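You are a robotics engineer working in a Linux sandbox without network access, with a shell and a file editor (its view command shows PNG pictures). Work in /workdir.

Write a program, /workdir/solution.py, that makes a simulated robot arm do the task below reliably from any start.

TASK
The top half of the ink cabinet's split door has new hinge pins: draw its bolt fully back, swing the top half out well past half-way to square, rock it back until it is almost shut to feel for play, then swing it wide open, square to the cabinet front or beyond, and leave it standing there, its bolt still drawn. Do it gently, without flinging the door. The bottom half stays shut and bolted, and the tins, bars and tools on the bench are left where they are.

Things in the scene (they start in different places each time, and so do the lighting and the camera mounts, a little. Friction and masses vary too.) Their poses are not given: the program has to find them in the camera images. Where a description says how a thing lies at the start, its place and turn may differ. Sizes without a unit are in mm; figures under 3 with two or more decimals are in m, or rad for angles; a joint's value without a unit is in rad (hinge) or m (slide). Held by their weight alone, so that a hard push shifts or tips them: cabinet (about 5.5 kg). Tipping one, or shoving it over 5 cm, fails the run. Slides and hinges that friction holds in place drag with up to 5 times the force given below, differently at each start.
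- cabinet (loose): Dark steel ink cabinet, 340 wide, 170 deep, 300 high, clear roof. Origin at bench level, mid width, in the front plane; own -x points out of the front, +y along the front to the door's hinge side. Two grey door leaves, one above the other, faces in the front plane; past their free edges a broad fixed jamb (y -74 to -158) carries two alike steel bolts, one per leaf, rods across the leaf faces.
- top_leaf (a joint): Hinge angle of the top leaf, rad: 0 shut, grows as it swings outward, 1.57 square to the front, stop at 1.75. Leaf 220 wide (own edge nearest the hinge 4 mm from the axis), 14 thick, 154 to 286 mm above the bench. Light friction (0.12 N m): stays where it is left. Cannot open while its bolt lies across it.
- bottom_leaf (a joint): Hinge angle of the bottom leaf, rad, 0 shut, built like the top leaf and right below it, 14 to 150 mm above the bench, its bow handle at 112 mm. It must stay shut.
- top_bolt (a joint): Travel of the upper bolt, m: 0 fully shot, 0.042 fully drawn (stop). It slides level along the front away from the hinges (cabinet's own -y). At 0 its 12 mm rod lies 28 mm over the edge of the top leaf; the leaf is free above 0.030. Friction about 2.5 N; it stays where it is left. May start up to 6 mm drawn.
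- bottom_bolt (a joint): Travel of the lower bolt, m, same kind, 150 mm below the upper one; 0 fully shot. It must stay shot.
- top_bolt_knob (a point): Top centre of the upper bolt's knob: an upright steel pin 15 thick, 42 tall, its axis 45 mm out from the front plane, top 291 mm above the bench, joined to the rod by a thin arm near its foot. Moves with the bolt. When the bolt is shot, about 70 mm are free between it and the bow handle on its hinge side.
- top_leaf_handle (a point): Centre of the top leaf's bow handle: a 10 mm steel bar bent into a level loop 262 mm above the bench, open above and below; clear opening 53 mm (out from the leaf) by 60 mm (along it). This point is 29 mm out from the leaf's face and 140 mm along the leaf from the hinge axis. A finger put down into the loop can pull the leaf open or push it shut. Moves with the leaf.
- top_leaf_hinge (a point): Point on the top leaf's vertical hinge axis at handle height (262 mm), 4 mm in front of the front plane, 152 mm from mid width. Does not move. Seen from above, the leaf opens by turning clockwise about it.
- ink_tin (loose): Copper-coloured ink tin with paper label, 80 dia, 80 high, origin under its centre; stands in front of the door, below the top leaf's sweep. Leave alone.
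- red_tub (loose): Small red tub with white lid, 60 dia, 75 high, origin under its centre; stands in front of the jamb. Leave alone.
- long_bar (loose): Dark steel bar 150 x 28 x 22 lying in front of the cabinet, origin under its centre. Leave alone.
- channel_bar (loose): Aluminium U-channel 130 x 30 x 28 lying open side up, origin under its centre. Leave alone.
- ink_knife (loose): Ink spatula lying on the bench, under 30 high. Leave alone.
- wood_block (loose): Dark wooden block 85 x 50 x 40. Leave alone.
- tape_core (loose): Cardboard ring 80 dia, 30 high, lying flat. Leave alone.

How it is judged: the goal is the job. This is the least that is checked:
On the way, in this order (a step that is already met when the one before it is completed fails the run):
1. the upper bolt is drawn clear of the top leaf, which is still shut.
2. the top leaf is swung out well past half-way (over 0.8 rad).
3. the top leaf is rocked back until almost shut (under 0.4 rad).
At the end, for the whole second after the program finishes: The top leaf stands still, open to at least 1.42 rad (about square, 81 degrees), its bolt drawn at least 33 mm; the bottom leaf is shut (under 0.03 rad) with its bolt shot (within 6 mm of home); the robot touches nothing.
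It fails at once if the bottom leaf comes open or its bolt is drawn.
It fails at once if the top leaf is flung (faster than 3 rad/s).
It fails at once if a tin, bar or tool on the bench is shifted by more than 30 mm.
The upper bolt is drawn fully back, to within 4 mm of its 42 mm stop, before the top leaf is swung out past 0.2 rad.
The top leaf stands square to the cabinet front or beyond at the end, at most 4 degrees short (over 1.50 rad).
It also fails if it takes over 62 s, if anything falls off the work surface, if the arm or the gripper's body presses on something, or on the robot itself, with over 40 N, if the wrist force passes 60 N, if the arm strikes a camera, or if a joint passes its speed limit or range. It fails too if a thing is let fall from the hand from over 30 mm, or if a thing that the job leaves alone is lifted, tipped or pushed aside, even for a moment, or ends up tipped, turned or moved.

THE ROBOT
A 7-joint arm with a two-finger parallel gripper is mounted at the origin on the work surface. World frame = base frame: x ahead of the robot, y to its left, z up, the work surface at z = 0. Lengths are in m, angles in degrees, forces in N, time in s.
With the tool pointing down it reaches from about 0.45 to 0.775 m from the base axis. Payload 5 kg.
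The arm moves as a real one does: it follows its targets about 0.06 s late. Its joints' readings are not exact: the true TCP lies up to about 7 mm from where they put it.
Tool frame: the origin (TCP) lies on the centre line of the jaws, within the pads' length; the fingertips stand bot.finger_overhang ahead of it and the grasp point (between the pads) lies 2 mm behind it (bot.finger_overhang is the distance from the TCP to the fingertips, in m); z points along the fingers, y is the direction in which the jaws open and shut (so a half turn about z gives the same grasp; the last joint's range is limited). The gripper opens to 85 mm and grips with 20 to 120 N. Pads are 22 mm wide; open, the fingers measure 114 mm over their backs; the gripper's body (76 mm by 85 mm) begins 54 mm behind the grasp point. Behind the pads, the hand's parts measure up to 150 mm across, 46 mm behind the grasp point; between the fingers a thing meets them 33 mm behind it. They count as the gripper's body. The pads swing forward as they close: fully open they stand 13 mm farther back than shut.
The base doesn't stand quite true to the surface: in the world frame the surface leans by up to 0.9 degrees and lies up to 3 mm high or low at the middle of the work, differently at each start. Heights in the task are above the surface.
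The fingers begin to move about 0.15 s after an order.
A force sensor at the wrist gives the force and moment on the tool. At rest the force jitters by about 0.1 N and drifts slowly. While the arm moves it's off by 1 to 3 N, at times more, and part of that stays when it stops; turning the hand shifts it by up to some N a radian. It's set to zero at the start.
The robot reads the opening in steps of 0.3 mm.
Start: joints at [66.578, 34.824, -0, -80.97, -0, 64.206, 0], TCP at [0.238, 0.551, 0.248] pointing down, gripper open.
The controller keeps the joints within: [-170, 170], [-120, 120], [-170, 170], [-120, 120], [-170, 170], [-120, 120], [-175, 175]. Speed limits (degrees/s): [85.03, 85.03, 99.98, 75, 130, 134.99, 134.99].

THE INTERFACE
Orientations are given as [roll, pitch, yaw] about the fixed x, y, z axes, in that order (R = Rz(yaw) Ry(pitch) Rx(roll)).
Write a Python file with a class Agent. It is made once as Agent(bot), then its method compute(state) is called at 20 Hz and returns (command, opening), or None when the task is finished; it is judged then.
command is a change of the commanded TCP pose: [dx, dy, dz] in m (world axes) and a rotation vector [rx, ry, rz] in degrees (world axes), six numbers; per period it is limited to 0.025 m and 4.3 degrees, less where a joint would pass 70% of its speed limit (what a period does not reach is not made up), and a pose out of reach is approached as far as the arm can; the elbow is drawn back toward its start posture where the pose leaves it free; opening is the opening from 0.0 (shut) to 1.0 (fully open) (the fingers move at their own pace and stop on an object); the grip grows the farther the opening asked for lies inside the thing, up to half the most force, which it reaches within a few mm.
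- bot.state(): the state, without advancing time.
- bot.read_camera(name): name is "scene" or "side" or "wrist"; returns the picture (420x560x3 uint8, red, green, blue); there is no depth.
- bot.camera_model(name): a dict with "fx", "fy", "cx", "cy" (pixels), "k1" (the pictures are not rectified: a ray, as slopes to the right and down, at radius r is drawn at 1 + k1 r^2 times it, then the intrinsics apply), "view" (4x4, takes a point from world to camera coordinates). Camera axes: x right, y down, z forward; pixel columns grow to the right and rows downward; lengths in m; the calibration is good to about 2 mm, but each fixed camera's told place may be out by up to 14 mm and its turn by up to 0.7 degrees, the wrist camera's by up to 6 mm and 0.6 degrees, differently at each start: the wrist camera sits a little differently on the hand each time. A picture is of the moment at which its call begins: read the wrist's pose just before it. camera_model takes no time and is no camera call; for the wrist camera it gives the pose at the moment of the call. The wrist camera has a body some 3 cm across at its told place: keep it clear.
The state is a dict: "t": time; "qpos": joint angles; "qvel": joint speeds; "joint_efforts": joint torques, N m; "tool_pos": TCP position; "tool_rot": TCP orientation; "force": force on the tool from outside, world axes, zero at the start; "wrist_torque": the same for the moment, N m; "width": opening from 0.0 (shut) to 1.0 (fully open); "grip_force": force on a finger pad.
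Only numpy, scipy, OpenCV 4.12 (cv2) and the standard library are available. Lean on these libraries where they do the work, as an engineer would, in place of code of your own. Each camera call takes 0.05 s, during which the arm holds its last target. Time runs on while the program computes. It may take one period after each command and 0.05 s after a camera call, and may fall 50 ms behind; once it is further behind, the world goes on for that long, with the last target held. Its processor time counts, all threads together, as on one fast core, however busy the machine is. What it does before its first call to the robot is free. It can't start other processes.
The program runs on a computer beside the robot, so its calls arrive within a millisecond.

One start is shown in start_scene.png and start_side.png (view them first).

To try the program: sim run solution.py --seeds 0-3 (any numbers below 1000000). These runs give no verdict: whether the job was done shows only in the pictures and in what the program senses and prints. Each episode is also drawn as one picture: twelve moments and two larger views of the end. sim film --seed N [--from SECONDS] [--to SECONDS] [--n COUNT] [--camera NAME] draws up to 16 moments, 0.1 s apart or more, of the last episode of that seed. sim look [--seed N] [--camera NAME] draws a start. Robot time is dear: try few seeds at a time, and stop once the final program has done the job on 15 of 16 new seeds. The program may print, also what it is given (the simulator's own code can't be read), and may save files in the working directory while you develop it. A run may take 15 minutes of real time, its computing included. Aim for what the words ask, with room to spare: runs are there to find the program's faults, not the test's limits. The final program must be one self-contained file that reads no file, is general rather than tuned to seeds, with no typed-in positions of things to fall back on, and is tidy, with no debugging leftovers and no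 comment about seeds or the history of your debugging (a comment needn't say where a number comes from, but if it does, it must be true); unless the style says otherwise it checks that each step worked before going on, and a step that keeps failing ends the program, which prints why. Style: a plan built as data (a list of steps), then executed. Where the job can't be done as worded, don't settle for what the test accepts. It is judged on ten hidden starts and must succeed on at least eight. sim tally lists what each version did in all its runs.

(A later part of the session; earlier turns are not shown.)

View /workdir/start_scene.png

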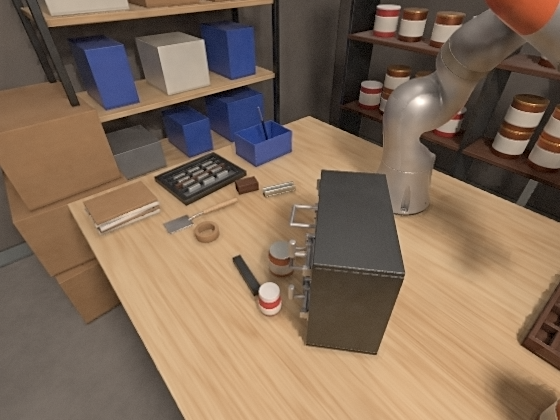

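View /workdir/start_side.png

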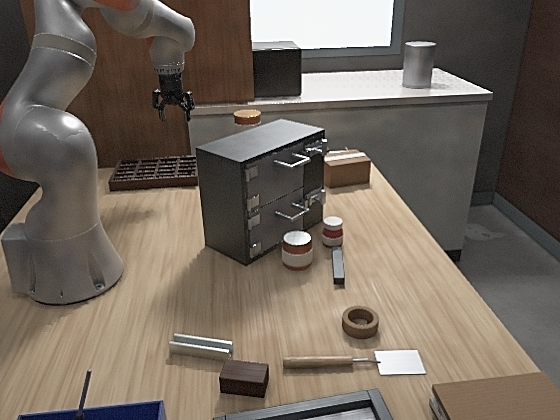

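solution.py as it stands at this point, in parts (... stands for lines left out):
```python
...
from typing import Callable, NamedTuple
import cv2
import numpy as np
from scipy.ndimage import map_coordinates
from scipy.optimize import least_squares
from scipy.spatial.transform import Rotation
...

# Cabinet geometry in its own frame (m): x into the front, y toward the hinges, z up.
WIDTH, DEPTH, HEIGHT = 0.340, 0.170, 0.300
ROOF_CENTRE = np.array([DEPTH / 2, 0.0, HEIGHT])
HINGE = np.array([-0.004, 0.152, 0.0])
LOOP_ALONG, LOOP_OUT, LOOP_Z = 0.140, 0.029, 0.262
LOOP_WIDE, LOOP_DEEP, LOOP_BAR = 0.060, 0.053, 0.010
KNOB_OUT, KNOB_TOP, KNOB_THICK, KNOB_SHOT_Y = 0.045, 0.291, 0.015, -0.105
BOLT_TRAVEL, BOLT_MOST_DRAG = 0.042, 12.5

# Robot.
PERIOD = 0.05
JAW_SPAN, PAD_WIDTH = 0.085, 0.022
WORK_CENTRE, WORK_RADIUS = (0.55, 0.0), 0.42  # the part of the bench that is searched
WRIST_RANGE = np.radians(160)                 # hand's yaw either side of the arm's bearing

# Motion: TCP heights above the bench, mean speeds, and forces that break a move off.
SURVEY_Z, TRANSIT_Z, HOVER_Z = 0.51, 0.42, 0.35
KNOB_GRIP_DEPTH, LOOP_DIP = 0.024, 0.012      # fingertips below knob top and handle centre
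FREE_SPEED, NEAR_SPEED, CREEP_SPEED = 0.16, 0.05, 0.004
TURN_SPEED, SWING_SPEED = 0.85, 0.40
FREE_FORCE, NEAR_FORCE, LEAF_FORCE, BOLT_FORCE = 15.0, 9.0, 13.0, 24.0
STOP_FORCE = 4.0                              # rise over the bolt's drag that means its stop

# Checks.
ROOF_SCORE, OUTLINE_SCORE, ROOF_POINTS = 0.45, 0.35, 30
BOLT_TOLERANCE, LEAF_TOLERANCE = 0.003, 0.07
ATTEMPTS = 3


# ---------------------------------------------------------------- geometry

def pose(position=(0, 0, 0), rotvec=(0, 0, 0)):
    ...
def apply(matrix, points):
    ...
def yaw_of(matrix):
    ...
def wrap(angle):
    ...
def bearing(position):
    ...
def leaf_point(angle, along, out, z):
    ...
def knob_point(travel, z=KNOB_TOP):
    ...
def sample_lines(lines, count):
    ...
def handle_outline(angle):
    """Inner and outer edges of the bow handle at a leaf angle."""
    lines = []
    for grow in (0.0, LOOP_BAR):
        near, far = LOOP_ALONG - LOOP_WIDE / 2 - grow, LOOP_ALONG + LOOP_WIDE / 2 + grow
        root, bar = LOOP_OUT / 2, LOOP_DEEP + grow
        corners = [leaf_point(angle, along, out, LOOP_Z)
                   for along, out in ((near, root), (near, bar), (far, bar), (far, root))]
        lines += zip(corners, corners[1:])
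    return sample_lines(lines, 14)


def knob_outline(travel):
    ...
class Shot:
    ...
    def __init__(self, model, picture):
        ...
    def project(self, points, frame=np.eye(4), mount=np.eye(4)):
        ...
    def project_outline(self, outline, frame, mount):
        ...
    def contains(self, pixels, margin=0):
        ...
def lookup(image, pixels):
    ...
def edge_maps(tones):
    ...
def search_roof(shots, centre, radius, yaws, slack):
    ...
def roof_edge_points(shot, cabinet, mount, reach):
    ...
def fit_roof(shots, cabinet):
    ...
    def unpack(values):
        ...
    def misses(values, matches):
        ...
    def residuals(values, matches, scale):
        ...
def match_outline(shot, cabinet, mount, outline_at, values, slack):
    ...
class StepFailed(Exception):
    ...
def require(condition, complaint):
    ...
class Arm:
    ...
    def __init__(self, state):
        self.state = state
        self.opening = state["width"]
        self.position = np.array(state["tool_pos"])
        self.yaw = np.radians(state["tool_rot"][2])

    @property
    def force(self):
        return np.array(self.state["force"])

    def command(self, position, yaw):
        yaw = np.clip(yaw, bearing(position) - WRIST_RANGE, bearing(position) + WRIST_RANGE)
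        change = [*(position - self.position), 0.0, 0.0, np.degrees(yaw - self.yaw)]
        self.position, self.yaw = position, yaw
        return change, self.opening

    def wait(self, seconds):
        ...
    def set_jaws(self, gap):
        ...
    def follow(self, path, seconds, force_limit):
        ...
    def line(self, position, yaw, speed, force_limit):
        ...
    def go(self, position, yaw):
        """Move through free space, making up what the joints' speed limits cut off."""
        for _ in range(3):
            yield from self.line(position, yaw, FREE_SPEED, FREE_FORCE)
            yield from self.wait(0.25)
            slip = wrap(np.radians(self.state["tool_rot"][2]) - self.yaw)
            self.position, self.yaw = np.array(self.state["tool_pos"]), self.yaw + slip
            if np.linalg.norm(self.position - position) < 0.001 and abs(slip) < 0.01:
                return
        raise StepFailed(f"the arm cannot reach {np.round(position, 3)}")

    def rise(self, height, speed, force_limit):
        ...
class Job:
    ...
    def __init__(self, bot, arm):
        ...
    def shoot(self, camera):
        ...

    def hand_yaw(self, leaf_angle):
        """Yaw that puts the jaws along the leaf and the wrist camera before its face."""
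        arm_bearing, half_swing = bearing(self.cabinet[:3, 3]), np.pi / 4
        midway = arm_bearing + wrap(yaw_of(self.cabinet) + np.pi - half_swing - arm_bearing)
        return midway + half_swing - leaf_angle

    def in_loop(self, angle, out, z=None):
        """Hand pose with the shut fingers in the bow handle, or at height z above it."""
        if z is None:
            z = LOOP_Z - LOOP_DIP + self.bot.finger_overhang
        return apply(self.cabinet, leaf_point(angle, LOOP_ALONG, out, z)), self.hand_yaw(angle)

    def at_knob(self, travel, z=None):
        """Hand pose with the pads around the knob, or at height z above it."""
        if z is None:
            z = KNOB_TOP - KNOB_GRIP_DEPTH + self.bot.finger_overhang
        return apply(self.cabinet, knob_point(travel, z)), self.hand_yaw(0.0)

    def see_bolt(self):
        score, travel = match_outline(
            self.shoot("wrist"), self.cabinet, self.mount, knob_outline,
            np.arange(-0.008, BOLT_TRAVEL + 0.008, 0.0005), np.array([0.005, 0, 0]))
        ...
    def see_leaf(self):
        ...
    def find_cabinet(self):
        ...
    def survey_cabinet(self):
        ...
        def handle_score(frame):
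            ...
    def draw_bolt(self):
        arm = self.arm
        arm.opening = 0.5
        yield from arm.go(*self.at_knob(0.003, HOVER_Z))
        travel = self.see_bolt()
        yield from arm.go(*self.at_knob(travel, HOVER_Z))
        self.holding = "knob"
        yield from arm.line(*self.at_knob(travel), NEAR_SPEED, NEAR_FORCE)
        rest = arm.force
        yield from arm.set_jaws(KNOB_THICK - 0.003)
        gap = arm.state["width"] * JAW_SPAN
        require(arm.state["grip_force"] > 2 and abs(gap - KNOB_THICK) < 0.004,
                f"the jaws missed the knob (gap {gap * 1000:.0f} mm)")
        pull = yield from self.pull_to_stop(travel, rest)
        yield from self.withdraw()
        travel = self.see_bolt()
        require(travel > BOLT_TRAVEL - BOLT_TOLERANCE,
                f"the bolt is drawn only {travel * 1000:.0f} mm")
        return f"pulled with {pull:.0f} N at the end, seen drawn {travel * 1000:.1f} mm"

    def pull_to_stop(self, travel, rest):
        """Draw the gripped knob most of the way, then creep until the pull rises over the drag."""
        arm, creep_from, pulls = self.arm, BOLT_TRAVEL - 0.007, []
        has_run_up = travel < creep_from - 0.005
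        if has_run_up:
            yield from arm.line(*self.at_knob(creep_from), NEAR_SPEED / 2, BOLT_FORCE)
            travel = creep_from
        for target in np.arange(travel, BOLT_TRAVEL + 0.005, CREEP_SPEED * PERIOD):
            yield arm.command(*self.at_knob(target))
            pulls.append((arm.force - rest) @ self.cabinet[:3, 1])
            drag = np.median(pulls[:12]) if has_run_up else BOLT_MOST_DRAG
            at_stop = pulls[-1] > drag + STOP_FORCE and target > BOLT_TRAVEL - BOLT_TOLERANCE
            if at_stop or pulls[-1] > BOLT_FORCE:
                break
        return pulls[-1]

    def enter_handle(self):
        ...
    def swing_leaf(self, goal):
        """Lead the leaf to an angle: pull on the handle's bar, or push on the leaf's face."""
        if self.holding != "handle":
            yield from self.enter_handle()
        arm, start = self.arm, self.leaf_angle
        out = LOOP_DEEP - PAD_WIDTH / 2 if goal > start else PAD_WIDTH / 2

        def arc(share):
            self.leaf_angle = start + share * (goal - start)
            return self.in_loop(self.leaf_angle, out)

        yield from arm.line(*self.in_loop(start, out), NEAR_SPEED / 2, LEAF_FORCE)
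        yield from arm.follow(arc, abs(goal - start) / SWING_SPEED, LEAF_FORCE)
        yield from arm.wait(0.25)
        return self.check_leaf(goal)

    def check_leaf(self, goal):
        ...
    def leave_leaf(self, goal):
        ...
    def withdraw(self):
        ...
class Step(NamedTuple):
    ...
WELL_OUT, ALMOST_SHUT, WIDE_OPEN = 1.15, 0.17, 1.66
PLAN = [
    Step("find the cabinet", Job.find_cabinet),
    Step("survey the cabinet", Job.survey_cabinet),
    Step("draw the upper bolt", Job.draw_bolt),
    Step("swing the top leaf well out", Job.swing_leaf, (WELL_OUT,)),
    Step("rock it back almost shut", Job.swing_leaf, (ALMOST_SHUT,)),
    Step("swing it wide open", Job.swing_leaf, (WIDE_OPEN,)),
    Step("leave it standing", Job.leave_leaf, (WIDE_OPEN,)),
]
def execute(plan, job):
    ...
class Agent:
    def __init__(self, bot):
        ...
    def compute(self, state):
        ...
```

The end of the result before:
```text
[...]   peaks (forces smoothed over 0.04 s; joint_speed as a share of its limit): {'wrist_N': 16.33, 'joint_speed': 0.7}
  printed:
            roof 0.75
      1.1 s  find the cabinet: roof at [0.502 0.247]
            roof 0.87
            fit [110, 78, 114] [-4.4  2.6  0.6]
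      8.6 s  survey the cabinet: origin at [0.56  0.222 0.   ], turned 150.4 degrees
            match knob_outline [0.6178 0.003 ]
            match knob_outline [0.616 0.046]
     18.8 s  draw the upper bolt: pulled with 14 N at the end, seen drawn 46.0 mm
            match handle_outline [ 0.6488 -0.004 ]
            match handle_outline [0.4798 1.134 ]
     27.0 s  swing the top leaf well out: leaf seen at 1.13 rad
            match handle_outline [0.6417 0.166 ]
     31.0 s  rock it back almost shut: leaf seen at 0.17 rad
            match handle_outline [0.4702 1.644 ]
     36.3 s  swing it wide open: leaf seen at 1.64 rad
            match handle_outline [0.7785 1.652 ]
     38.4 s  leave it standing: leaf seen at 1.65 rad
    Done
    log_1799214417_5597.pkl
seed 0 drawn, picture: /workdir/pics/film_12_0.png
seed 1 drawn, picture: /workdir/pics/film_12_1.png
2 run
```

```bash
cd /workdir; cat > an.py <<'E'
import pickle,sys,numpy as np,cv2
np.set_printoptions(precision=1,suppress=True,linewidth=150)
rows=[]
for f in sys.argv[1:]:
    L,P,C=pickle.load(open(f,'rb')); Ci=np.linalg.inv(C); print(f)
    for i,(s,p,h,a) in enumerate(L):
        if (h=='knob' and i%3==0) or (h=='handle' and i%10==0):
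            print(round(s['t'],2),h,(Ci[:3,:3]@s['tool_pos']+Ci[:3,3])*1e3,(Ci[:3,:3]@p+Ci[:3,3])*1e3,'F',Ci[:3,:3]@s['force'],'w %.1f g %.0f a %.2f j7 %.0f'%(s['width']*85,s['grip_force'],a,s['qpos'][6]))
    r=[]
    for im,pt in P:
        im=im.copy()
        for q in pt: cv2.circle(im,tuple(q.round().astype(int)),0,(0,255,0),-1)
        r.append(im[100:420,130:480])
    rows.append(np.hstack(r[:2]+r[3:7]))
cv2.imwrite('o.png',np.vstack(rows)[...,::-1])
E
python3 an.py log_*
```

View /workdir/o.png

View /workdir/pics/film_12_1.png

```text
log_1799214417_5597.pkl
11.19 knob [ -45.  -108.   349.7] [ -45.  -108.   347.9] F [2.  0.3 0.7] w 42.4 g 0 a 0.00 j7 52
11.34 knob [ -45.  -108.   346.3] [ -45.  -108.   341.7] F [ 2.3 -0.2  0.5] w 42.4 g 0 a 0.00 j7 52
11.49 knob [ -45.  -108.   339.1] [ -45.  -108.   332.3] F [ 1.5  0.6 -0.1] w 42.4 g 0 a 0.00 j7 52
11.64 knob [ -45.  -108.   328.9] [ -45. -108.  321.] F [1.6 1.2 0.3] w 42.4 g 0 a 0.00 j7 53
11.79 knob [ -45.  -108.   317.3] [ -45.  -108.   309.1] F [ 1.5 -0.1  0.1] w 42.4 g 0 a 0.00 j7 53
11.94 knob [ -45.  -108.   305.5] [ -45.  -108.   298.3] F [1.1 0.7 0.4] w 42.4 g 0 a 0.00 j7 53
12.09 knob [ -45.  -108.   295.3] [ -45.  -108.   289.8] F [ 1.1 -0.1 -1.1] w 42.4 g 0 a 0.00 j7 53
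12.24 knob [ -45. -108.  288.] [ -45. -108.  285.] F [2.1 0.2 0.4] w 42.4 g 0 a 0.00 j7 53
12.39 knob [ -45.  -108.   284.3] [ -45. -108.  284.] F [ 1.3  0.5 -0.4] w 42.4 g 0 a 0.00 j7 53
12.54 knob [ -45. -108.  284.] [ -45. -108.  284.] F [1.9 0.6 0.3] w 42.4 g 0 a 0.00 j7 53
12.69 knob [ -45. -108.  284.] [ -45. -108.  284.] F [2.  0.4 0.6] w 21.9 g 0 a 0.00 j7 53
12.84 knob [ -45.  -108.   284.1] [ -45. -108.  284.] F [2.1 0.5 2.4] w 13.1 g 53 a 0.00 j7 53
12.99 knob [ -45.  -108.1  284.1] [ -45. -109.  284.] F [2.4 3.5 3.1] w 13.1 g 53 a 0.00 j7 53
13.14 knob [ -45.  -109.1  284.1] [ -45. -112.  284.] F [ 5.  11.7  5.7] w 13.1 g 54 a 0.00 j7 53
13.29 knob [ -45.  -112.6  284.1] [ -45.  -116.6  284. ] F [ 5.  11.3  5.1] w 13.1 g 54 a 0.00 j7 53
13.44 knob [ -45.  -117.5  284.1] [ -45.  -122.1  284. ] F [ 5.4 12.8  4.8] w 13.1 g 54 a 0.00 j7 54
13.59 knob [ -44.9 -123.2  284.1] [ -45.  -127.8  284. ] F [ 5.1 12.6  4.8] w 13.1 g 54 a 0.00 j7 54
13.74 knob [ -44.9 -128.9  284.1] [ -45.  -133.1  284. ] F [ 4.8 11.7  5.5] w 13.1 g 54 a 0.00 j7 54
13.89 knob [ -44.9 -133.8  284. ] [ -45.  -137.2  284. ] F [ 5.1 12.1  4.9] w 13.1 g 54 a 0.00 j7 54
14.04 knob [ -44.9 -137.4  284. ] [ -45.  -139.5  284. ] F [ 5.3 11.8  5.8] w 13.1 g 54 a 0.00 j7 55
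14.19 knob [ -44.9 -139.2  284. ] [ -45. -140.  284.] F [ 5.3 11.5  6.1] w 13.1 g 54 a 0.00 j7 55
14.34 knob [ -45.  -139.5  284.1] [ -45.  -140.6  284. ] F [ 5.3 11.7  5.2] w 13.1 g 54 a 0.00 j7 55
14.49 knob [ -44.9 -140.1  284.1] [ -45.  -141.2  284. ] F [ 5.2 11.6  5.1] w 13.1 g 54 a 0.00 j7 55
14.64 knob [ -44.9 -140.7  284.1] [ -45.  -141.8  284. ] F [ 5.6 11.5  5.2] w 13.1 g 54 a 0.00 j7 55
14.79 knob [ -44.9 -141.3  284.1] [ -45.  -142.4  284. ] F [ 5.5 11.8  5.1] w 13.1 g 54 a 0.00 j7 55
14.94 knob [ -44.9 -141.9  284.1] [ -45. -143.  284.] F [ 6.2 11.8  4.9] w 13.1 g 54 a 0.00 j7 55
15.09 knob [ -44.9 -142.5  284.1] [ -45.  -143.6  284. ] F [ 5.8 12.   5.3] w 13.1 g 54 a 0.00 j7 55
15.24 knob [ -44.9 -143.1  284.1] [ -45.  -144.2  284. ] F [ 5.8 11.7  4.9] w 13.1 g 54 a 0.00 j7 55
15.39 knob [ -44.9 -143.7  284.1] [ -45.  -144.8  284. ] F [ 5.8 12.   5.1] w 13.1 g 54 a 0.00 j7 55
15.54 knob [ -44.9 -144.3  284.1] [ -45.  -145.4  284. ] F [ 5.9 11.9  5. ] w 13.1 g 54 a 0.00 j7 55
15.69 knob [ -44.9 -144.9  284.1] [ -45. -146.  284.] F [ 5.8 11.9  4.7] w 13.1 g 54 a 0.00 j7 55
15.84 knob [ -44.9 -145.5  284.1] [ -45.  -146.6  284. ] F [ 6.  12.1  4.8] w 13.1 g 54 a 0.00 j7 55
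15.99 knob [ -44.9 -146.1  284.1] [ -45.  -147.2  284. ] F [ 6.  12.2  4.9] w 13.1 g 54 a 0.00 j7 55
16.14 knob [ -44.9 -146.7  284.1] [ -45.  -147.8  284. ] F [ 6.3 12.2  4.9] w 13.1 g 54 a 0.00 j7 55
16.29 knob [ -44.9 -147.3  284.1] [ -45.  -148.4  284. ] F [ 6.2 11.8  5.2] w 13.1 g 54 a 0.00 j7 55
16.44 knob [ -44.9 -147.9  284.1] [ -45. -149.  284.] F [ 6.1 12.   5.1] w 13.1 g 54 a 0.00 j7 55
16.59 knob [ -44.9 -148.5  284.1] [ -45.  -149.6  284. ] F [ 6.2 12.   5.1] w 13.1 g 54 a 0.00 j7 55
16.74 knob [ -44.9 -149.1  284.1] [ -45.  -150.2  284. ] F [ 6.2 11.7  5.4] w 13.1 g 54 a 0.00 j7 55
16.89 knob [ -44.9 -149.7  284.1] [ -45.  -150.8  284. ] F [ 6.  13.1  5.3] w 13.1 g 54 a 0.00 j7 55
17.04 knob [ -44.9 -150.2  284. ] [ -45.  -151.4  284. ] F [ 7.  14.9  5.7] w 13.1 g 54 a 0.00 j7 56
21.69 handle [-28.4  11.9 350. ] [-28.4  11.9 349.8] F [1.9 0.3 0.5] w 0.0 g 0 a -0.00 j7 48
22.19 handle [-28.5  11.9 335.8] [-28.4  11.9 329.2] F [1.9 0.  0.1] w 0.0 g 0 a -0.00 j7 48
22.69 handle [-28.4  11.9 299. ] [-28.4  11.9 291.3] F [0.6 1.1 1. ] w 0.0 g 0 a -0.00 j7 48
23.19 handle [-28.4  11.9 270.1] [-28.4  11.9 267.7] F [ 1.2  0.2 -0.3] w 0.0 g 0 a -0.00 j7 48
23.69 handle [-36.8  11.9 267. ] [-40.2  11.9 267. ] F [ 1.5  0.1 -0.2] w 0.0 g 0 a -0.00 j7 47
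24.19 handle [-45.3  12.9 267. ] [-48.9  14.  267. ] F [ 5.3 -0.9  1.6] w 0.0 g 2 a 0.05 j7 48
24.69 handle [-68.6  21.9 267. ] [-75.4  25.7 267. ] F [ 4.6 -4.  -0.3] w 0.0 g 1 a 0.25 j7 55
25.19 handle [-102.    44.8  267.1] [-108.7   51.6  267. ] F [ 2.4 -4.1  1.1] w -0.0 g 1 a 0.54 j7 66
25.69 handle [-129.8   79.5  267.1] [-133.8   87.3  267. ] F [ 2.1 -4.7  1.8] w -0.0 g 2 a 0.84 j7 79
26.19 handle [-143.6  112.3  267.2] [-145.   117.8  267. ] F [ 4.  -4.   3.6] w -0.0 g 2 a 1.07 j7 89
26.69 handle [-147.1  128.6  267.2] [-147.3  129.5  267. ] F [ 5.8 -3.5  4.7] w -0.0 g 2 a 1.15 j7 95
27.24 handle [-146.9  128.6  267. ] [-146.2  127.   267. ] F [ 2.4 -0.8  0.3] w 0.0 g 0 a 1.13 j7 96
27.74 handle [-141.   115.3  267. ] [-139.4  111.7  267. ] F [ 2.7 -0.4  0.3] w 0.0 g 0 a 1.13 j7 97
28.24 handle [-134.6  100.9  267. ] [-134.    99.5  267. ] F [0.7 3.2 2.7] w 0.0 g 0 a 1.13 j7 99
28.74 handle [-132.    94.7  267.1] [-130.1   90.9  267. ] F [1.5 3.3 3.8] w -0.0 g 1 a 1.07 j7 98
29.24 handle [-117.8   70.1  267.1] [-112.6   63.4  267. ] F [1.2 2.7 1.9] w -0.0 g 1 a 0.84 j7 90
29.74 handle [-88.   40.  267.1] [-80.5  34.5 267. ] F [1.  4.2 2.7] w -0.0 g 2 a 0.53 j7 78
30.24 handle [-54.   21.3 267. ] [-48.   18.9 267. ] F [-0.2  4.8  2.1] w 0.0 g 2 a 0.27 j7 67
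30.74 handle [-35.5  15.7 267. ] [-34.6  15.2 267. ] F [-0.5  5.   1.3] w 0.0 g 2 a 0.17 j7 60
31.29 handle [-35.7  15.4 267. ] [-37.7  15.7 267. ] F [2.2 0.1 0.8] w 0.0 g 0 a 0.17 j7 60
31.79 handle [-51.4  18.  267. ] [-55.3  18.7 267. ] F [1.9 0.7 0.5] w 0.0 g 0 a 0.17 j7 58
32.29 handle [-64.4  20.2 267. ] [-64.7  20.2 267. ] F [1.6 0.6 0.3] w 0.0 g 0 a 0.17 j7 56
32.79 handle [-71.1  23.3 267. ] [-74.7  25.3 267. ] F [ 5.6 -2.2  0.9] w 0.0 g 2 a 0.24 j7 58
33.29 handle [-92.1  36.6 267.1] [-97.7  41.2 267. ] F [ 2.8 -4.3  1.2] w 0.0 g 1 a 0.44 j7 65
33.79 handle [-119.    63.3  267.1] [-124.2   70.9  267. ] F [ 2.1 -4.7  1.1] w -0.0 g 1 a 0.71 j7 75
34.29 handle [-140.3  102.3  267.1] [-143.3  111.4  267. ] F [ 4.1 -3.   2.7] w -0.0 g 2 a 1.02 j7 87
34.79 handle [-148.6  144.6  267.2] [-149.1  153.1  267. ] F [ 7.3 -4.1  4.9] w 0.0 g 3 a 1.31 j7 100
35.29 handle [-146.1  179.1  267.1] [-145.3  185.   267. ] F [ 6.9 -6.5  2.2] w 0.0 g 3 a 1.54 j7 110
35.79 handle [-140.9  198.5  267.1] [-140.6  200.9  267. ] F [ 7.8 -7.7  3.9] w 0.0 g 3 a 1.65 j7 117
log_1799214418_5649.pkl
11.03 knob [ -45.  -110.5  349.7] [ -45.  -110.5  347.9] F [-3.4  0.9  0.7] w 42.4 g 0 a 0.00 j7 76
11.18 knob [ -45.  -110.5  346.3] [ -45.  -110.5  341.7] F [-2.6  1.2 -0.4] w 42.4 g 0 a 0.00 j7 76
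11.33 knob [ -45.  -110.5  339.1] [ -45.  -110.5  332.3] F [-2.9  1.7  0.1] w 42.4 g 0 a 0.00 j7 76
11.48 knob [ -45.  -110.5  328.9] [ -45.  -110.5  321. ] F [-3.   0.9 -1. ] w 42.4 g 0 a 0.00 j7 76
11.63 knob [ -45.  -110.5  317.3] [ -45.  -110.5  309.1] F [-3.6  1.4  1.4] w 42.4 g 0 a 0.00 j7 76
11.78 knob [ -45.  -110.5  305.5] [ -45.  -110.5  298.3] F [-4.1  0.9  0.1] w 42.4 g 0 a 0.00 j7 76
11.93 knob [ -45.  -110.5  295.3] [ -45.  -110.5  289.8] F [-4.4  0.1 -0.1] w 42.4 g 0 a 0.00 j7 76
12.08 knob [ -45.  -110.5  288. ] [ -45.  -110.5  285. ] F [-3.2  0.5 -0.4] w 42.4 g 0 a 0.00 j7 76
12.23 knob [ -45.  -110.5  284.3] [ -45.  -110.5  284. ] F [-2.9  0.7 -0.3] w 42.4 g 0 a 0.00 j7 76
12.38 knob [ -45.  -110.5  284. ] [ -45.  -110.5  284. ] F [-2.6  0.8  0.1] w 42.4 g 0 a 0.00 j7 76
12.53 knob [ -45.  -110.5  284. ] [ -45.  -110.5  284. ] F [-2.8  0.8  0. ] w 21.9 g 0 a 0.00 j7 76
12.68 knob [ -45.  -110.6  284.2] [ -45.  -110.5  284. ] F [-3.  -0.5  1.8] w 13.1 g 55 a 0.00 j7 76
12.83 knob [ -45.  -110.7  284.1] [ -45.  -111.6  284. ] F [-2.8  2.9  2.6] w 13.1 g 55 a 0.00 j7 77
12.98 knob [ -45.  -112.2  284.1] [ -45.  -114.8  284. ] F [-3.   6.8  3.9] w 13.1 g 55 a 0.00 j7 77
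13.13 knob [ -45.  -116.   284.2] [ -45.  -119.6  284. ] F [-2.5  6.7  4.5] w 13.1 g 55 a 0.00 j7 77
13.28 knob [ -45.  -121.1  284.2] [ -45.  -125.2  284. ] F [-2.2  7.   3.9] w 13.1 g 55 a 0.00 j7 77
13.43 knob [ -44.9 -126.8  284.2] [ -45.  -130.9  284. ] F [-0.5  6.8  5.8] w 13.1 g 55 a 0.00 j7 77
13.58 knob [ -44.9 -132.3  284.2] [ -45.  -135.7  284. ] F [-1.2  6.4  5.8] w 13.1 g 55 a 0.00 j7 77
13.73 knob [ -44.9 -136.7  284.2] [ -45.  -138.9  284. ] F [-1.   6.2  6.5] w 13.1 g 55 a 0.00 j7 77
13.88 knob [ -44.9 -139.2  284.3] [ -45. -140.  284.] F [-1.5  6.5  6.6] w 13.1 g 55 a 0.00 j7 77
14.03 knob [ -45.  -139.9  284.3] [ -45.  -140.4  284. ] F [-1.4  6.7  6.5] w 13.1 g 55 a 0.00 j7 77
14.18 knob [ -45.  -140.4  284.3] [ -45. -141.  284.] F [-1.6  6.5  6.5] w 13.1 g 55 a 0.00 j7 77
14.33 knob [ -45.  -141.   284.3] [ -45.  -141.6  284. ] F [-1.7  6.5  6.5] w 13.1 g 55 a 0.00 j7 78
14.48 knob [ -45.  -141.6  284.3] [ -45.  -142.2  284. ] F [-1.7  6.6  6.5] w 13.1 g 55 a 0.00 j7 78
14.63 knob [ -44.9 -142.2  284.3] [ -45.  -142.8  284. ] F [-2.1  6.8  6.3] w 13.1 g 55 a 0.00 j7 78
14.78 knob [ -45.  -142.8  284.3] [ -45.  -143.4  284. ] F [-1.7  6.5  6.6] w 13.1 g 55 a 0.00 j7 78
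14.93 knob [ -44.9 -143.4  284.3] [ -45. -144.  284.] F [-2.   6.5  6.4] w 13.1 g 55 a 0.00 j7 78
15.08 knob [ -44.9 -144.   284.3] [ -45.  -144.6  284. ] F [-1.4  6.6  6.6] w 13.1 g 55 a 0.00 j7 78
15.23 knob [ -44.9 -144.6  284.3] [ -45.  -145.2  284. ] F [-2.2  6.6  6.6] w 13.1 g 55 a 0.00 j7 78
15.38 knob [ -44.9 -145.2  284.3] [ -45.  -145.8  284. ] F [-2.   6.8  6.7] w 13.1 g 55 a 0.00 j7 78
15.53 knob [ -44.9 -145.8  284.3] [ -45.  -146.4  284. ] F [-1.9  6.8  6.6] w 13.1 g 55 a 0.00 j7 78
15.68 knob [ -44.9 -146.4  284.3] [ -45. -147.  284.] F [-2.2  6.   6.6] w 13.1 g 55 a 0.00 j7 78
15.83 knob [ -44.9 -147.   284.3] [ -45.  -147.6  284. ] F [-1.7  6.2  6.8] w 13.1 g 55 a 0.00 j7 78
15.98 knob [ -44.9 -147.6  284.3] [ -45.  -148.2  284. ] F [-1.6  6.2  6.8] w 13.1 g 55 a 0.00 j7 78
16.13 knob [ -44.9 -148.2  284.3] [ -45.  -148.8  284. ] F [-1.6  6.4  6.9] w 13.1 g 55 a 0.00 j7 78
16.28 knob [ -44.9 -148.8  284.3] [ -45.  -149.4  284. ] F [-1.6  6.6  6.8] w 13.1 g 55 a 0.00 j7 78
16.43 knob [ -44.9 -149.4  284.3] [ -45. -150.  284.] F [-1.9  7.   7.2] w 13.1 g 55 a 0.00 j7 78
16.58 knob [ -44.9 -149.9  284.3] [ -45.  -150.6  284. ] F [-1.6  9.7  7.9] w 13.1 g 56 a 0.00 j7 78
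21.13 handle [-28.5  11.9 348.3] [-28.5  11.9 345.4] F [-2.8  0.4  0.4] w 0.0 g 0 a -0.00 j7 76
21.63 handle [-28.4  11.9 322.3] [-28.5  11.9 314.4] F [-3.   0.5 -0.1] w 0.0 g 0 a -0.00 j7 76
22.13 handle [-28.4  11.9 284.6] [-28.4  11.9 278.5] F [-3.4  0.9 -0.2] w 0.0 g 0 a -0.00 j7 76
22.63 handle [-28.5  11.9 267. ] [-29.7  11.9 267. ] F [-3.1  1.1 -0.3] w 0.0 g 0 a -0.00 j7 76
23.13 handle [-41.5  11.9 267. ] [-41.9  12.  267. ] F [-3.5  0.8  0.2] w 0.0 g 0 a -0.00 j7 75
23.63 handle [-52.5  15.2 267. ] [-57.6  17.2 267. ] F [-0.4 -2.3 -1.2] w -0.0 g 1 a 0.11 j7 78
24.13 handle [-81.6  29.4 267. ] [-88.8  34.3 267. ] F [-0.9 -2.2 -1.2] w -0.0 g 1 a 0.36 j7 87
24.63 handle [-114.5   58.   266.9] [-120.4   65.4  267. ] F [-1.1 -1.5 -3. ] w -0.0 g 2 a 0.67 j7 99
25.13 handle [-136.8   94.   266.9] [-139.8  101.   267. ] F [-1.1  0.1 -3.6] w -0.0 g 2 a 0.95 j7 111
25.63 handle [-145.6  121.6  266.9] [-146.6  125.2  267. ] F [ 0.1  0.4 -4. ] w 0.0 g 2 a 1.12 j7 120
26.13 handle [-147.   129.4  266.9] [-147.3  129.5  267. ] F [ 0.9 -0.  -2.7] w 0.0 g 2 a 1.15 j7 123
26.68 handle [-145.   124.3  267. ] [-143.6  121.2  267. ] F [-1.9  3.1  0. ] w 0.0 g 0 a 1.15 j7 124
27.18 handle [-137.5  107.5  267. ] [-136.2  104.6  267. ] F [-2.4  3.   0.5] w 0.0 g 0 a 1.15 j7 126
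27.68 handle [-134.3  100.3  267.1] [-133.6   98.6  267. ] F [-3.3  6.6  2.4] w -0.0 g 2 a 1.13 j7 127
28.18 handle [-126.4   83.5  267.1] [-122.9   77.7  267. ] F [-4.   6.4  4.3] w -0.0 g 2 a 0.96 j7 122
28.68 handle [-103.5   53.2  267.3] [-96.8  46.9 267. ] F [-4.4  5.7  8.9] w -0.0 g 2 a 0.67 j7 111
29.18 handle [-69.4  28.1 267.3] [-62.3  24.5 267. ] F [-5.3  7.5 10.1] w -0.0 g 2 a 0.38 j7 99
29.68 handle [-41.5  17.  267.3] [-38.  16. 267.] F [-4.9  7.2  9.1] w -0.0 g 2 a 0.19 j7 90
30.18 handle [-34.8  15.4 267.3] [-34.6  15.2 267. ] F [-5.6  7.  10.1] w -0.0 g 2 a 0.17 j7 88
30.73 handle [-41.6  16.4 267. ] [-45.1  17.  267. ] F [-2.2  1.5  0.4] w 0.0 g 0 a 0.17 j7 87
31.23 handle [-59.5  19.5 267. ] [-62.2  19.9 267. ] F [-3.   0.2 -0.3] w 0.0 g 0 a 0.17 j7 85
31.73 handle [-65.7  20.7 267. ] [-67.3  21.5 267. ] F [ 0.1 -1.3  0.3] w -0.0 g 1 a 0.19 j7 84
32.23 handle [-79.   27.7 267. ] [-83.6  30.7 267. ] F [-1.  -1.7 -1.8] w -0.0 g 1 a 0.32 j7 88
32.73 handle [-103.9   46.8  267. ] [-109.7   52.7  267. ] F [-1.3 -2.  -2.1] w -0.0 g 1 a 0.55 j7 96
33.23 handle [-129.8   80.   266.9] [-134.4   88.4  267. ] F [-1.5 -2.  -3.3] w -0.0 g 2 a 0.85 j7 108
33.73 handle [-145.8  122.4  266.9] [-147.6  131.4  267. ] F [ 0.7 -0.3 -4.2] w 0.0 g 2 a 1.16 j7 121
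34.23 handle [-148.4  162.8  266.9] [-147.9  170.   267. ] F [ 0.7 -0.5 -3.5] w 0.0 g 2 a 1.43 j7 134
34.73 handle [-143.4  190.9  267. ] [-142.6  194.9  267. ] F [ 1.7 -2.  -2.8] w 0.0 g 2 a 1.61 j7 144
35.23 handle [-139.8  201.9  267. ] [-140.1  202.3  267. ] F [ 2.7 -2.4 -2.3] w 0.0 g 3 a 1.66 j7 149
```

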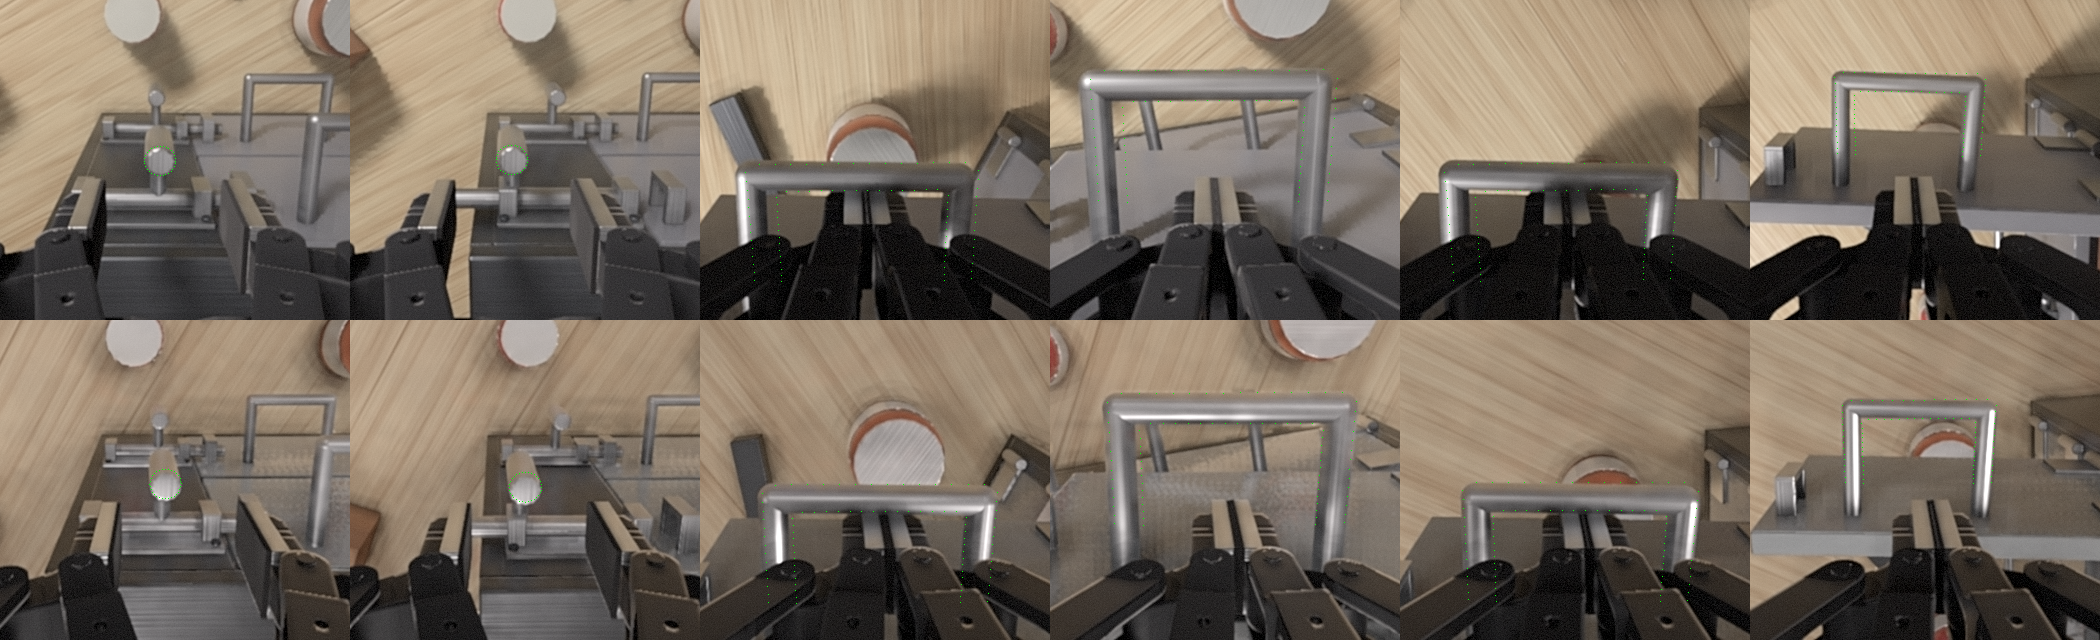

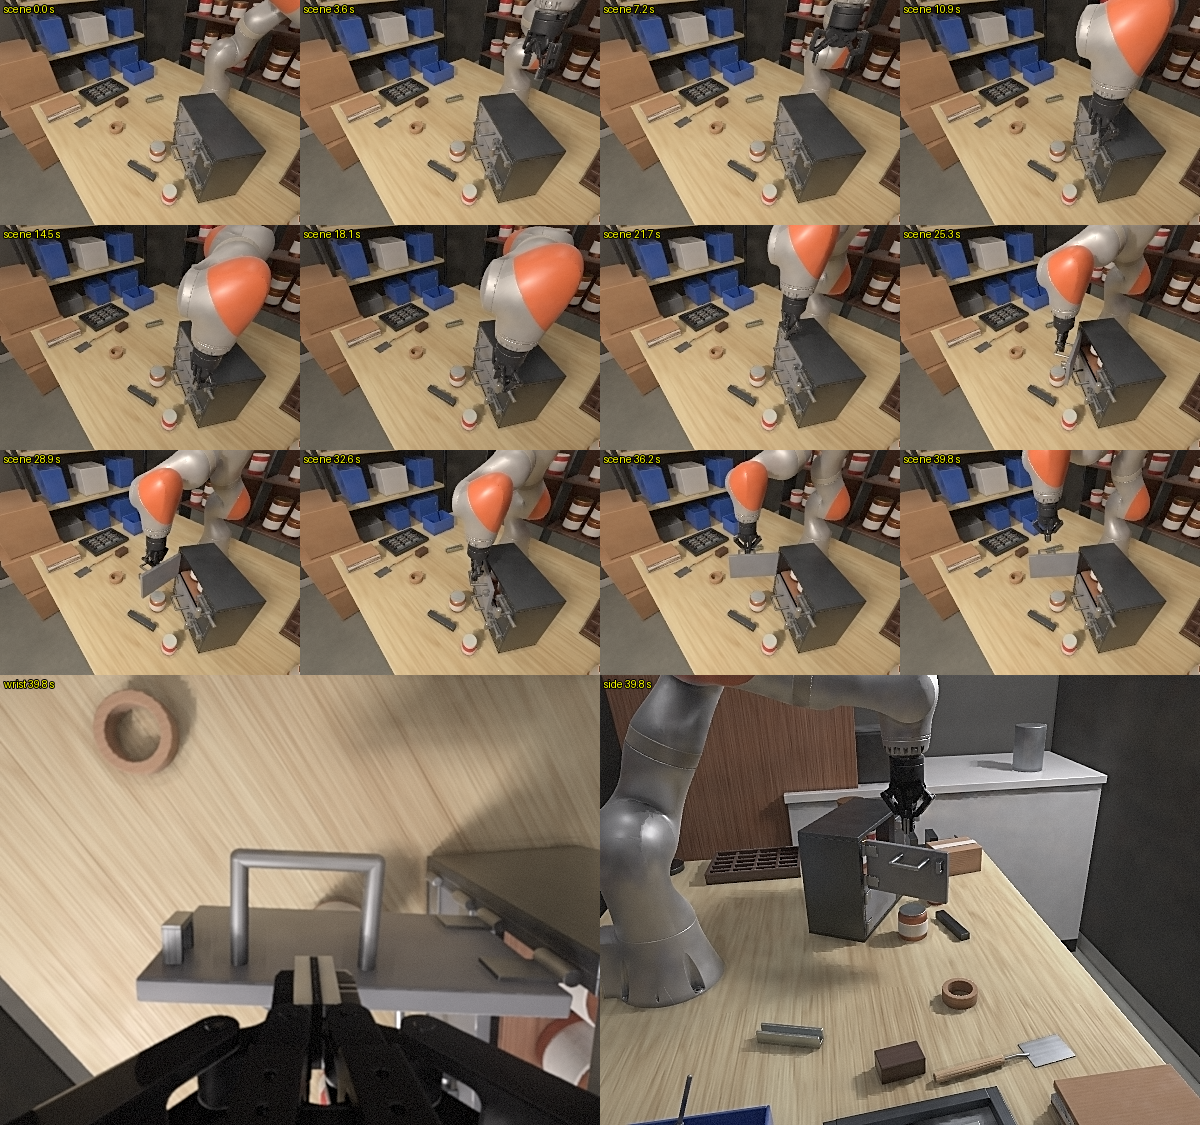

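```bash
cd /workdir; python3 - <<'E'
v=open('solution.py').read()
def R(a,b):
    global v
    assert v.count(a)==1,a
    v=v.replace(a,b)
R("0.015, -0.105","0.015, -0.1075")
R("root, bar = LOOP_OUT / 2,","root, bar = LOOP_OUT,")
R('"""Inner and outer edges of the bow handle at a leaf angle."""','"""Inner and outer edges of the bow handle\'s outer half, which the fingers do not hide."""')
R("KNOB_GRIP_DEPTH, LOOP_DIP = 0.024, 0.012      # fingertips below knob top and handle centre\n",
"KNOB_GRIP_DEPTH = 0.024                       # fingertips below the knob's top\nPULL_DIP, PUSH_DIP = 0.012, 0.004             # fingertips below the handle's centre\n")
R("its stop\n","its stop\nGIVE_RATE, GIVE_FROM, GIVE_MOST = 1.2e-4, 2.0, 0.003  # yielding sideways: m/s per N, N, m\n")
R("0.45, 0.35, 30","0.45, 0.30, 30")
R('''        self.yaw = np.radians(state["tool_rot"][2])

''','''        self.yaw = np.radians(state["tool_rot"][2])
        self.unloaded = None     # force reading without contact, while the hand is to yield
        self.give = np.zeros(3)  # how far it has yielded

''')
R('''        change = [*(position - self.position), 0.0, 0.0, np.degrees(yaw - self.yaw)]
''','''        step = position - self.position
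        change = [*(step + self.give_way(step)), 0.0, 0.0, np.degrees(yaw - self.yaw)]
''')
R('''    def command(self''','''    def soften(self):
        """From now until the next free move, yield to forces across the hand's path."""
        self.unloaded, self.give = self.force, np.zeros(3)

    def give_way(self, step):
        if self.unloaded is None:
            return np.zeros(3)
        heading = step / (np.linalg.norm(step) + 1e-9)
        load = self.force - self.unloaded
        side = load - heading * (load @ heading)
        excess = side * (1 - GIVE_FROM / max(np.linalg.norm(side), GIVE_FROM))
        before = self.give
        self.give = np.clip(before + GIVE_RATE * PERIOD * excess, -GIVE_MOST, GIVE_MOST)
        return self.give - before

    def command(self''')
R('''cut off."""
''','''cut off."""
        self.unloaded = None
''')
R('''    def in_loop(self, angle, out, z=None):
        """Hand pose with the shut fingers in the bow handle, or at height z above it."""
        if z is None:
            z = LOOP_Z - LOOP_DIP + self.bot.finger_overhang
''','''    def tips_at(self, z):
        """Height of the TCP with the fingertips at height z."""
        return z + self.bot.finger_overhang

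    def at_handle(self, angle, out, z):
        """Hand pose in or over the bow handle, `out` from the leaf's face."""
''')
R('''    def at_knob(self, travel, z=None):
        """Hand pose with the pads around the knob, or at height z above it."""
        if z is None:
            z = KNOB_TOP - KNOB_GRIP_DEPTH + self.bot.finger_overhang
''','''    def at_knob(self, travel, z=None):
        """Hand pose with the pads around the knob, or at height z above it."""
        if z is None:
            z = self.tips_at(KNOB_TOP - KNOB_GRIP_DEPTH)
''')
v=v.replace("in_loop","at_handle")
R('''        rest = arm.force
        yield from arm.set_jaws(KNOB''','''        arm.soften()
        yield from arm.set_jaws(KNOB''')
R("pull_to_stop(travel, rest)","pull_to_stop(travel)")
R("pull_to_stop(self, travel, rest)","pull_to_stop(self, travel)")
R("(arm.force - rest) @","(arm.force - arm.unloaded) @")
R('''        yield from arm.line(*self.at_handle(angle, LOOP_OUT), NEAR_SPEED, NEAR_FORCE)
''','''        yield from arm.line(*self.at_handle(angle, LOOP_OUT, self.tips_at(LOOP_Z - PULL_DIP)),
                            NEAR_SPEED, NEAR_FORCE)
        arm.soften()
''')
R('''        out = LOOP_DEEP - PAD_WIDTH / 2 if goal > start else PAD_WIDTH / 2
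''','''        if goal > start:
            out, z = LOOP_DEEP - PAD_WIDTH / 2, self.tips_at(LOOP_Z - PULL_DIP)
        else:  # higher, so that the links above the pads clear the leaf's top
            out, z = PAD_WIDTH / 2, self.tips_at(LOOP_Z - PUSH_DIP)
''')
R("self.at_handle(self.leaf_angle, out)","self.at_handle(self.leaf_angle, out, z)")
R("self.at_handle(start, out)","self.at_handle(start, out, z)")
R("9.0, 13.0, 24.0","9.0, 15.0, 24.0")
open('solution.py','w').write(v)
E
rm log_*; cat solution.py wrap.txt > dev.py; sim run dev.py --seeds 0,6,9,10 || sim run dev.py --seeds 8-11
cat > an2.py <<'E'
import pickle,sys,numpy as np
np.set_printoptions(precision=1,suppress=True,linewidth=170)
for f in sys.argv[1:]:
    L,P,C=pickle.load(open(f,'rb')); Ci=np.linalg.inv(C)
    o=[f]
    for k in('knob','handle'):
        S=[l for l in L if l[2]==k]; F=np.array([Ci[:3,:3]@l[0]['force'] for l in S]); F-=F[:10].mean(0)
        g=np.array([Ci[:3,:3]@(l[0]['tool_pos']-l[1]) for l in S])*1e3
        o+=[k,np.abs(F).max(0),round(np.linalg.norm(F,axis=1).max(),1),'give',g[-1]]
        if k=='knob': o+=['stop y',round((Ci[1,:3]@S[-1][0]['tool_pos']+Ci[1,3])*1e3,1),'rise',round(F[-1,1]-F[-15,1],1)]
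    Q=np.array([l[0]['qpos'] for l in L]); print(*o,np.abs(Q).max(0).round())
E
python3 an2.py log_*
```

```text
seed 0: ran (38.38 s, 0.28 s of it while the program computed)
  peaks (forces smoothed over 0.04 s; joint_speed as a share of its limit): {'wrist_N': 10.77, 'joint_speed': 0.7}
  printed:
            roof 0.83
      1.1 s  find the cabinet: roof at [0.513 0.284]
            roof 0.9
            fit [116, 72, 106] [ 1.8  4.6 -0.6]
      8.5 s  survey the cabinet: origin at [0.565 0.209 0.005], turned 120.9 degrees
            match knob_outline [0.7975 0.003 ]
            match knob_outline [0.8169 0.0415]
     17.7 s  draw the upper bolt: pulled with 11 N at the end, seen drawn 41.5 mm
            match handle_outline [0.5891 0.    ]
            match handle_outline [0.5747 1.146 ]
     25.7 s  swing the top leaf well out: leaf seen at 1.15 rad
            match handle_outline [0.4866 0.166 ]
     29.7 s  rock it back almost shut: leaf seen at 0.17 rad
            match handle_outline [0.5788 1.66  ]
     35.0 s  swing it wide open: leaf seen at 1.66 rad
            match handle_outline [0.748 1.656]
     37.0 s  leave it standing: leaf seen at 1.66 rad
    Done
    log_1799214519_5649.pkl
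seed 6: ran (37.81 s, 0.31 s of it while the program computed)
  peaks (forces smoothed over 0.04 s; joint_speed as a share of its limit): {'wrist_N': 11.61, 'joint_speed': 0.64}
  printed:
            roof 0.76
      1.1 s  find the cabinet: roof at [0.424 0.261]
            roof 0.87
            fit [110, 78, 115] [ 2.6  1.6 -1.7]
      8.3 s  survey the cabinet: origin at [0.496 0.224 0.006], turned 158.4 degrees
            match knob_outline [0.8403 0.0015]
            match knob_outline [0.8559 0.0425]
     17.5 s  draw the upper bolt: pulled with 9 N at the end, seen drawn 42.5 mm
            match handle_outline [ 0.6438 -0.004 ]
            match handle_outline [0.5293 1.142 ]
     25.0 s  swing the top leaf well out: leaf seen at 1.14 rad
            match handle_outline [0.5143 0.166 ]
     29.1 s  rock it back almost shut: leaf seen at 0.17 rad
            match handle_outline [0.4926 1.648 ]
     34.4 s  swing it wide open: leaf seen at 1.65 rad
            match handle_outline [0.7046 1.652 ]
     36.4 s  leave it standing: leaf seen at 1.65 rad
    Done
    log_1799214521_4959.pkl
seed 9: ran (26.61 s, 0.26 s of it while the program computed)
  peaks (forces smoothed over 0.04 s; joint_speed as a share of its limit): {'wrist_N': 12.28, 'joint_speed': 0.7}
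  printed:
            roof 0.78
      1.1 s  find the cabinet: roof at [ 0.5   -0.035]
            roof 0.84
            fit [107, 78, 116] [ 2.1  1.6 -0. ]
     10.2 s  survey the cabinet: origin at [ 0.543 -0.114  0.001], turned 116.2 degrees
            match knob_outline [0.7878 0.0065]
            match knob_outline [0.7279 0.0465]
     20.2 s  draw the upper bolt: pulled with 11 N at the end, seen drawn 46.5 mm
            match handle_outline [0.1316 0.08  ]
     21.8 s  swing the top leaf well out: try 1 failed: the leaf's handle is not in sight (score 0.13)
            match handle_outline [0.1349 0.08  ]
     23.3 s  swing the top leaf well out: try 2 failed: the leaf's handle is not in sight (score 0.13)
            match handle_outline [0.136 0.08 ]
     24.7 s  swing the top leaf well out: try 3 failed: the leaf's handle is not in sight (score 0.14)
    Stopped: could not swing the top leaf well out in 3 tries
    log_1799214513_5434.pkl
seed 10: ran (39.38 s, 0.28 s of it while the program computed)
  peaks (forces smoothed over 0.04 s; joint_speed as a share of its limit): {'wrist_N': 9.11, 'joint_speed': 0.6}
  printed:
            roof 0.86
      1.1 s  find the cabinet: roof at [0.463 0.035]
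            roof 0.83
            fit [115, 71, 112] [-1.9  3.8  1.4]
      9.6 s  survey the cabinet: origin at [ 0.512 -0.058 -0.001], turned 126.7 degrees
            match knob_outline [0.7884 0.0015]
            match knob_outline [0.7992 0.043 ]
     19.0 s  draw the upper bolt: pulled with 7 N at the end, seen drawn 43.0 mm
            match handle_outline [ 0.6928 -0.004 ]
            match handle_outline [0.5432 1.134 ]
     26.5 s  swing the top leaf well out: leaf seen at 1.13 rad
            match handle_outline [0.5812 0.166 ]
     30.5 s  rock it back almost shut: leaf seen at 0.17 rad
            match handle_outline [0.4919 1.644 ]
     35.8 s  swing it wide open: leaf seen at 1.64 rad
            match handle_outline [0.7635 1.648 ]
     38.0 s  leave it standing: leaf seen at 1.65 rad
    Done
    log_1799214521_5117.pkl
seed 0 drawn, picture: /workdir/pics/film_16_0.png
seed 6 drawn, picture: /workdir/pics/film_16_6.png
seed 9 drawn, picture: /workdir/pics/film_16_9.png
seed 10 drawn, picture: /workdir/pics/film_16_10.png
4 run
/workdir/an2.py:7: RuntimeWarning: Mean of empty slice.
  S=[l for l in L if l[2]==k]; F=np.array([Ci[:3,:3]@l[0]['force'] for l in S]); F-=F[:10].mean(0)
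numpy/_core/_methods.py:144: RuntimeWarning: invalid value encountered in scalar divide
  ret = ret.dtype.type(ret / rcount)
Traceback (most recent call last):
  File "/workdir/an2.py", line 9, in <module>
    o+=[k,np.abs(F).max(0),round(np.linalg.norm(F,axis=1).max(),1),'give',g[-1]]
          ~~~~~~~~~~~~~^^^
ValueError: zero-size array to reduction operation maximum which has no identity
```

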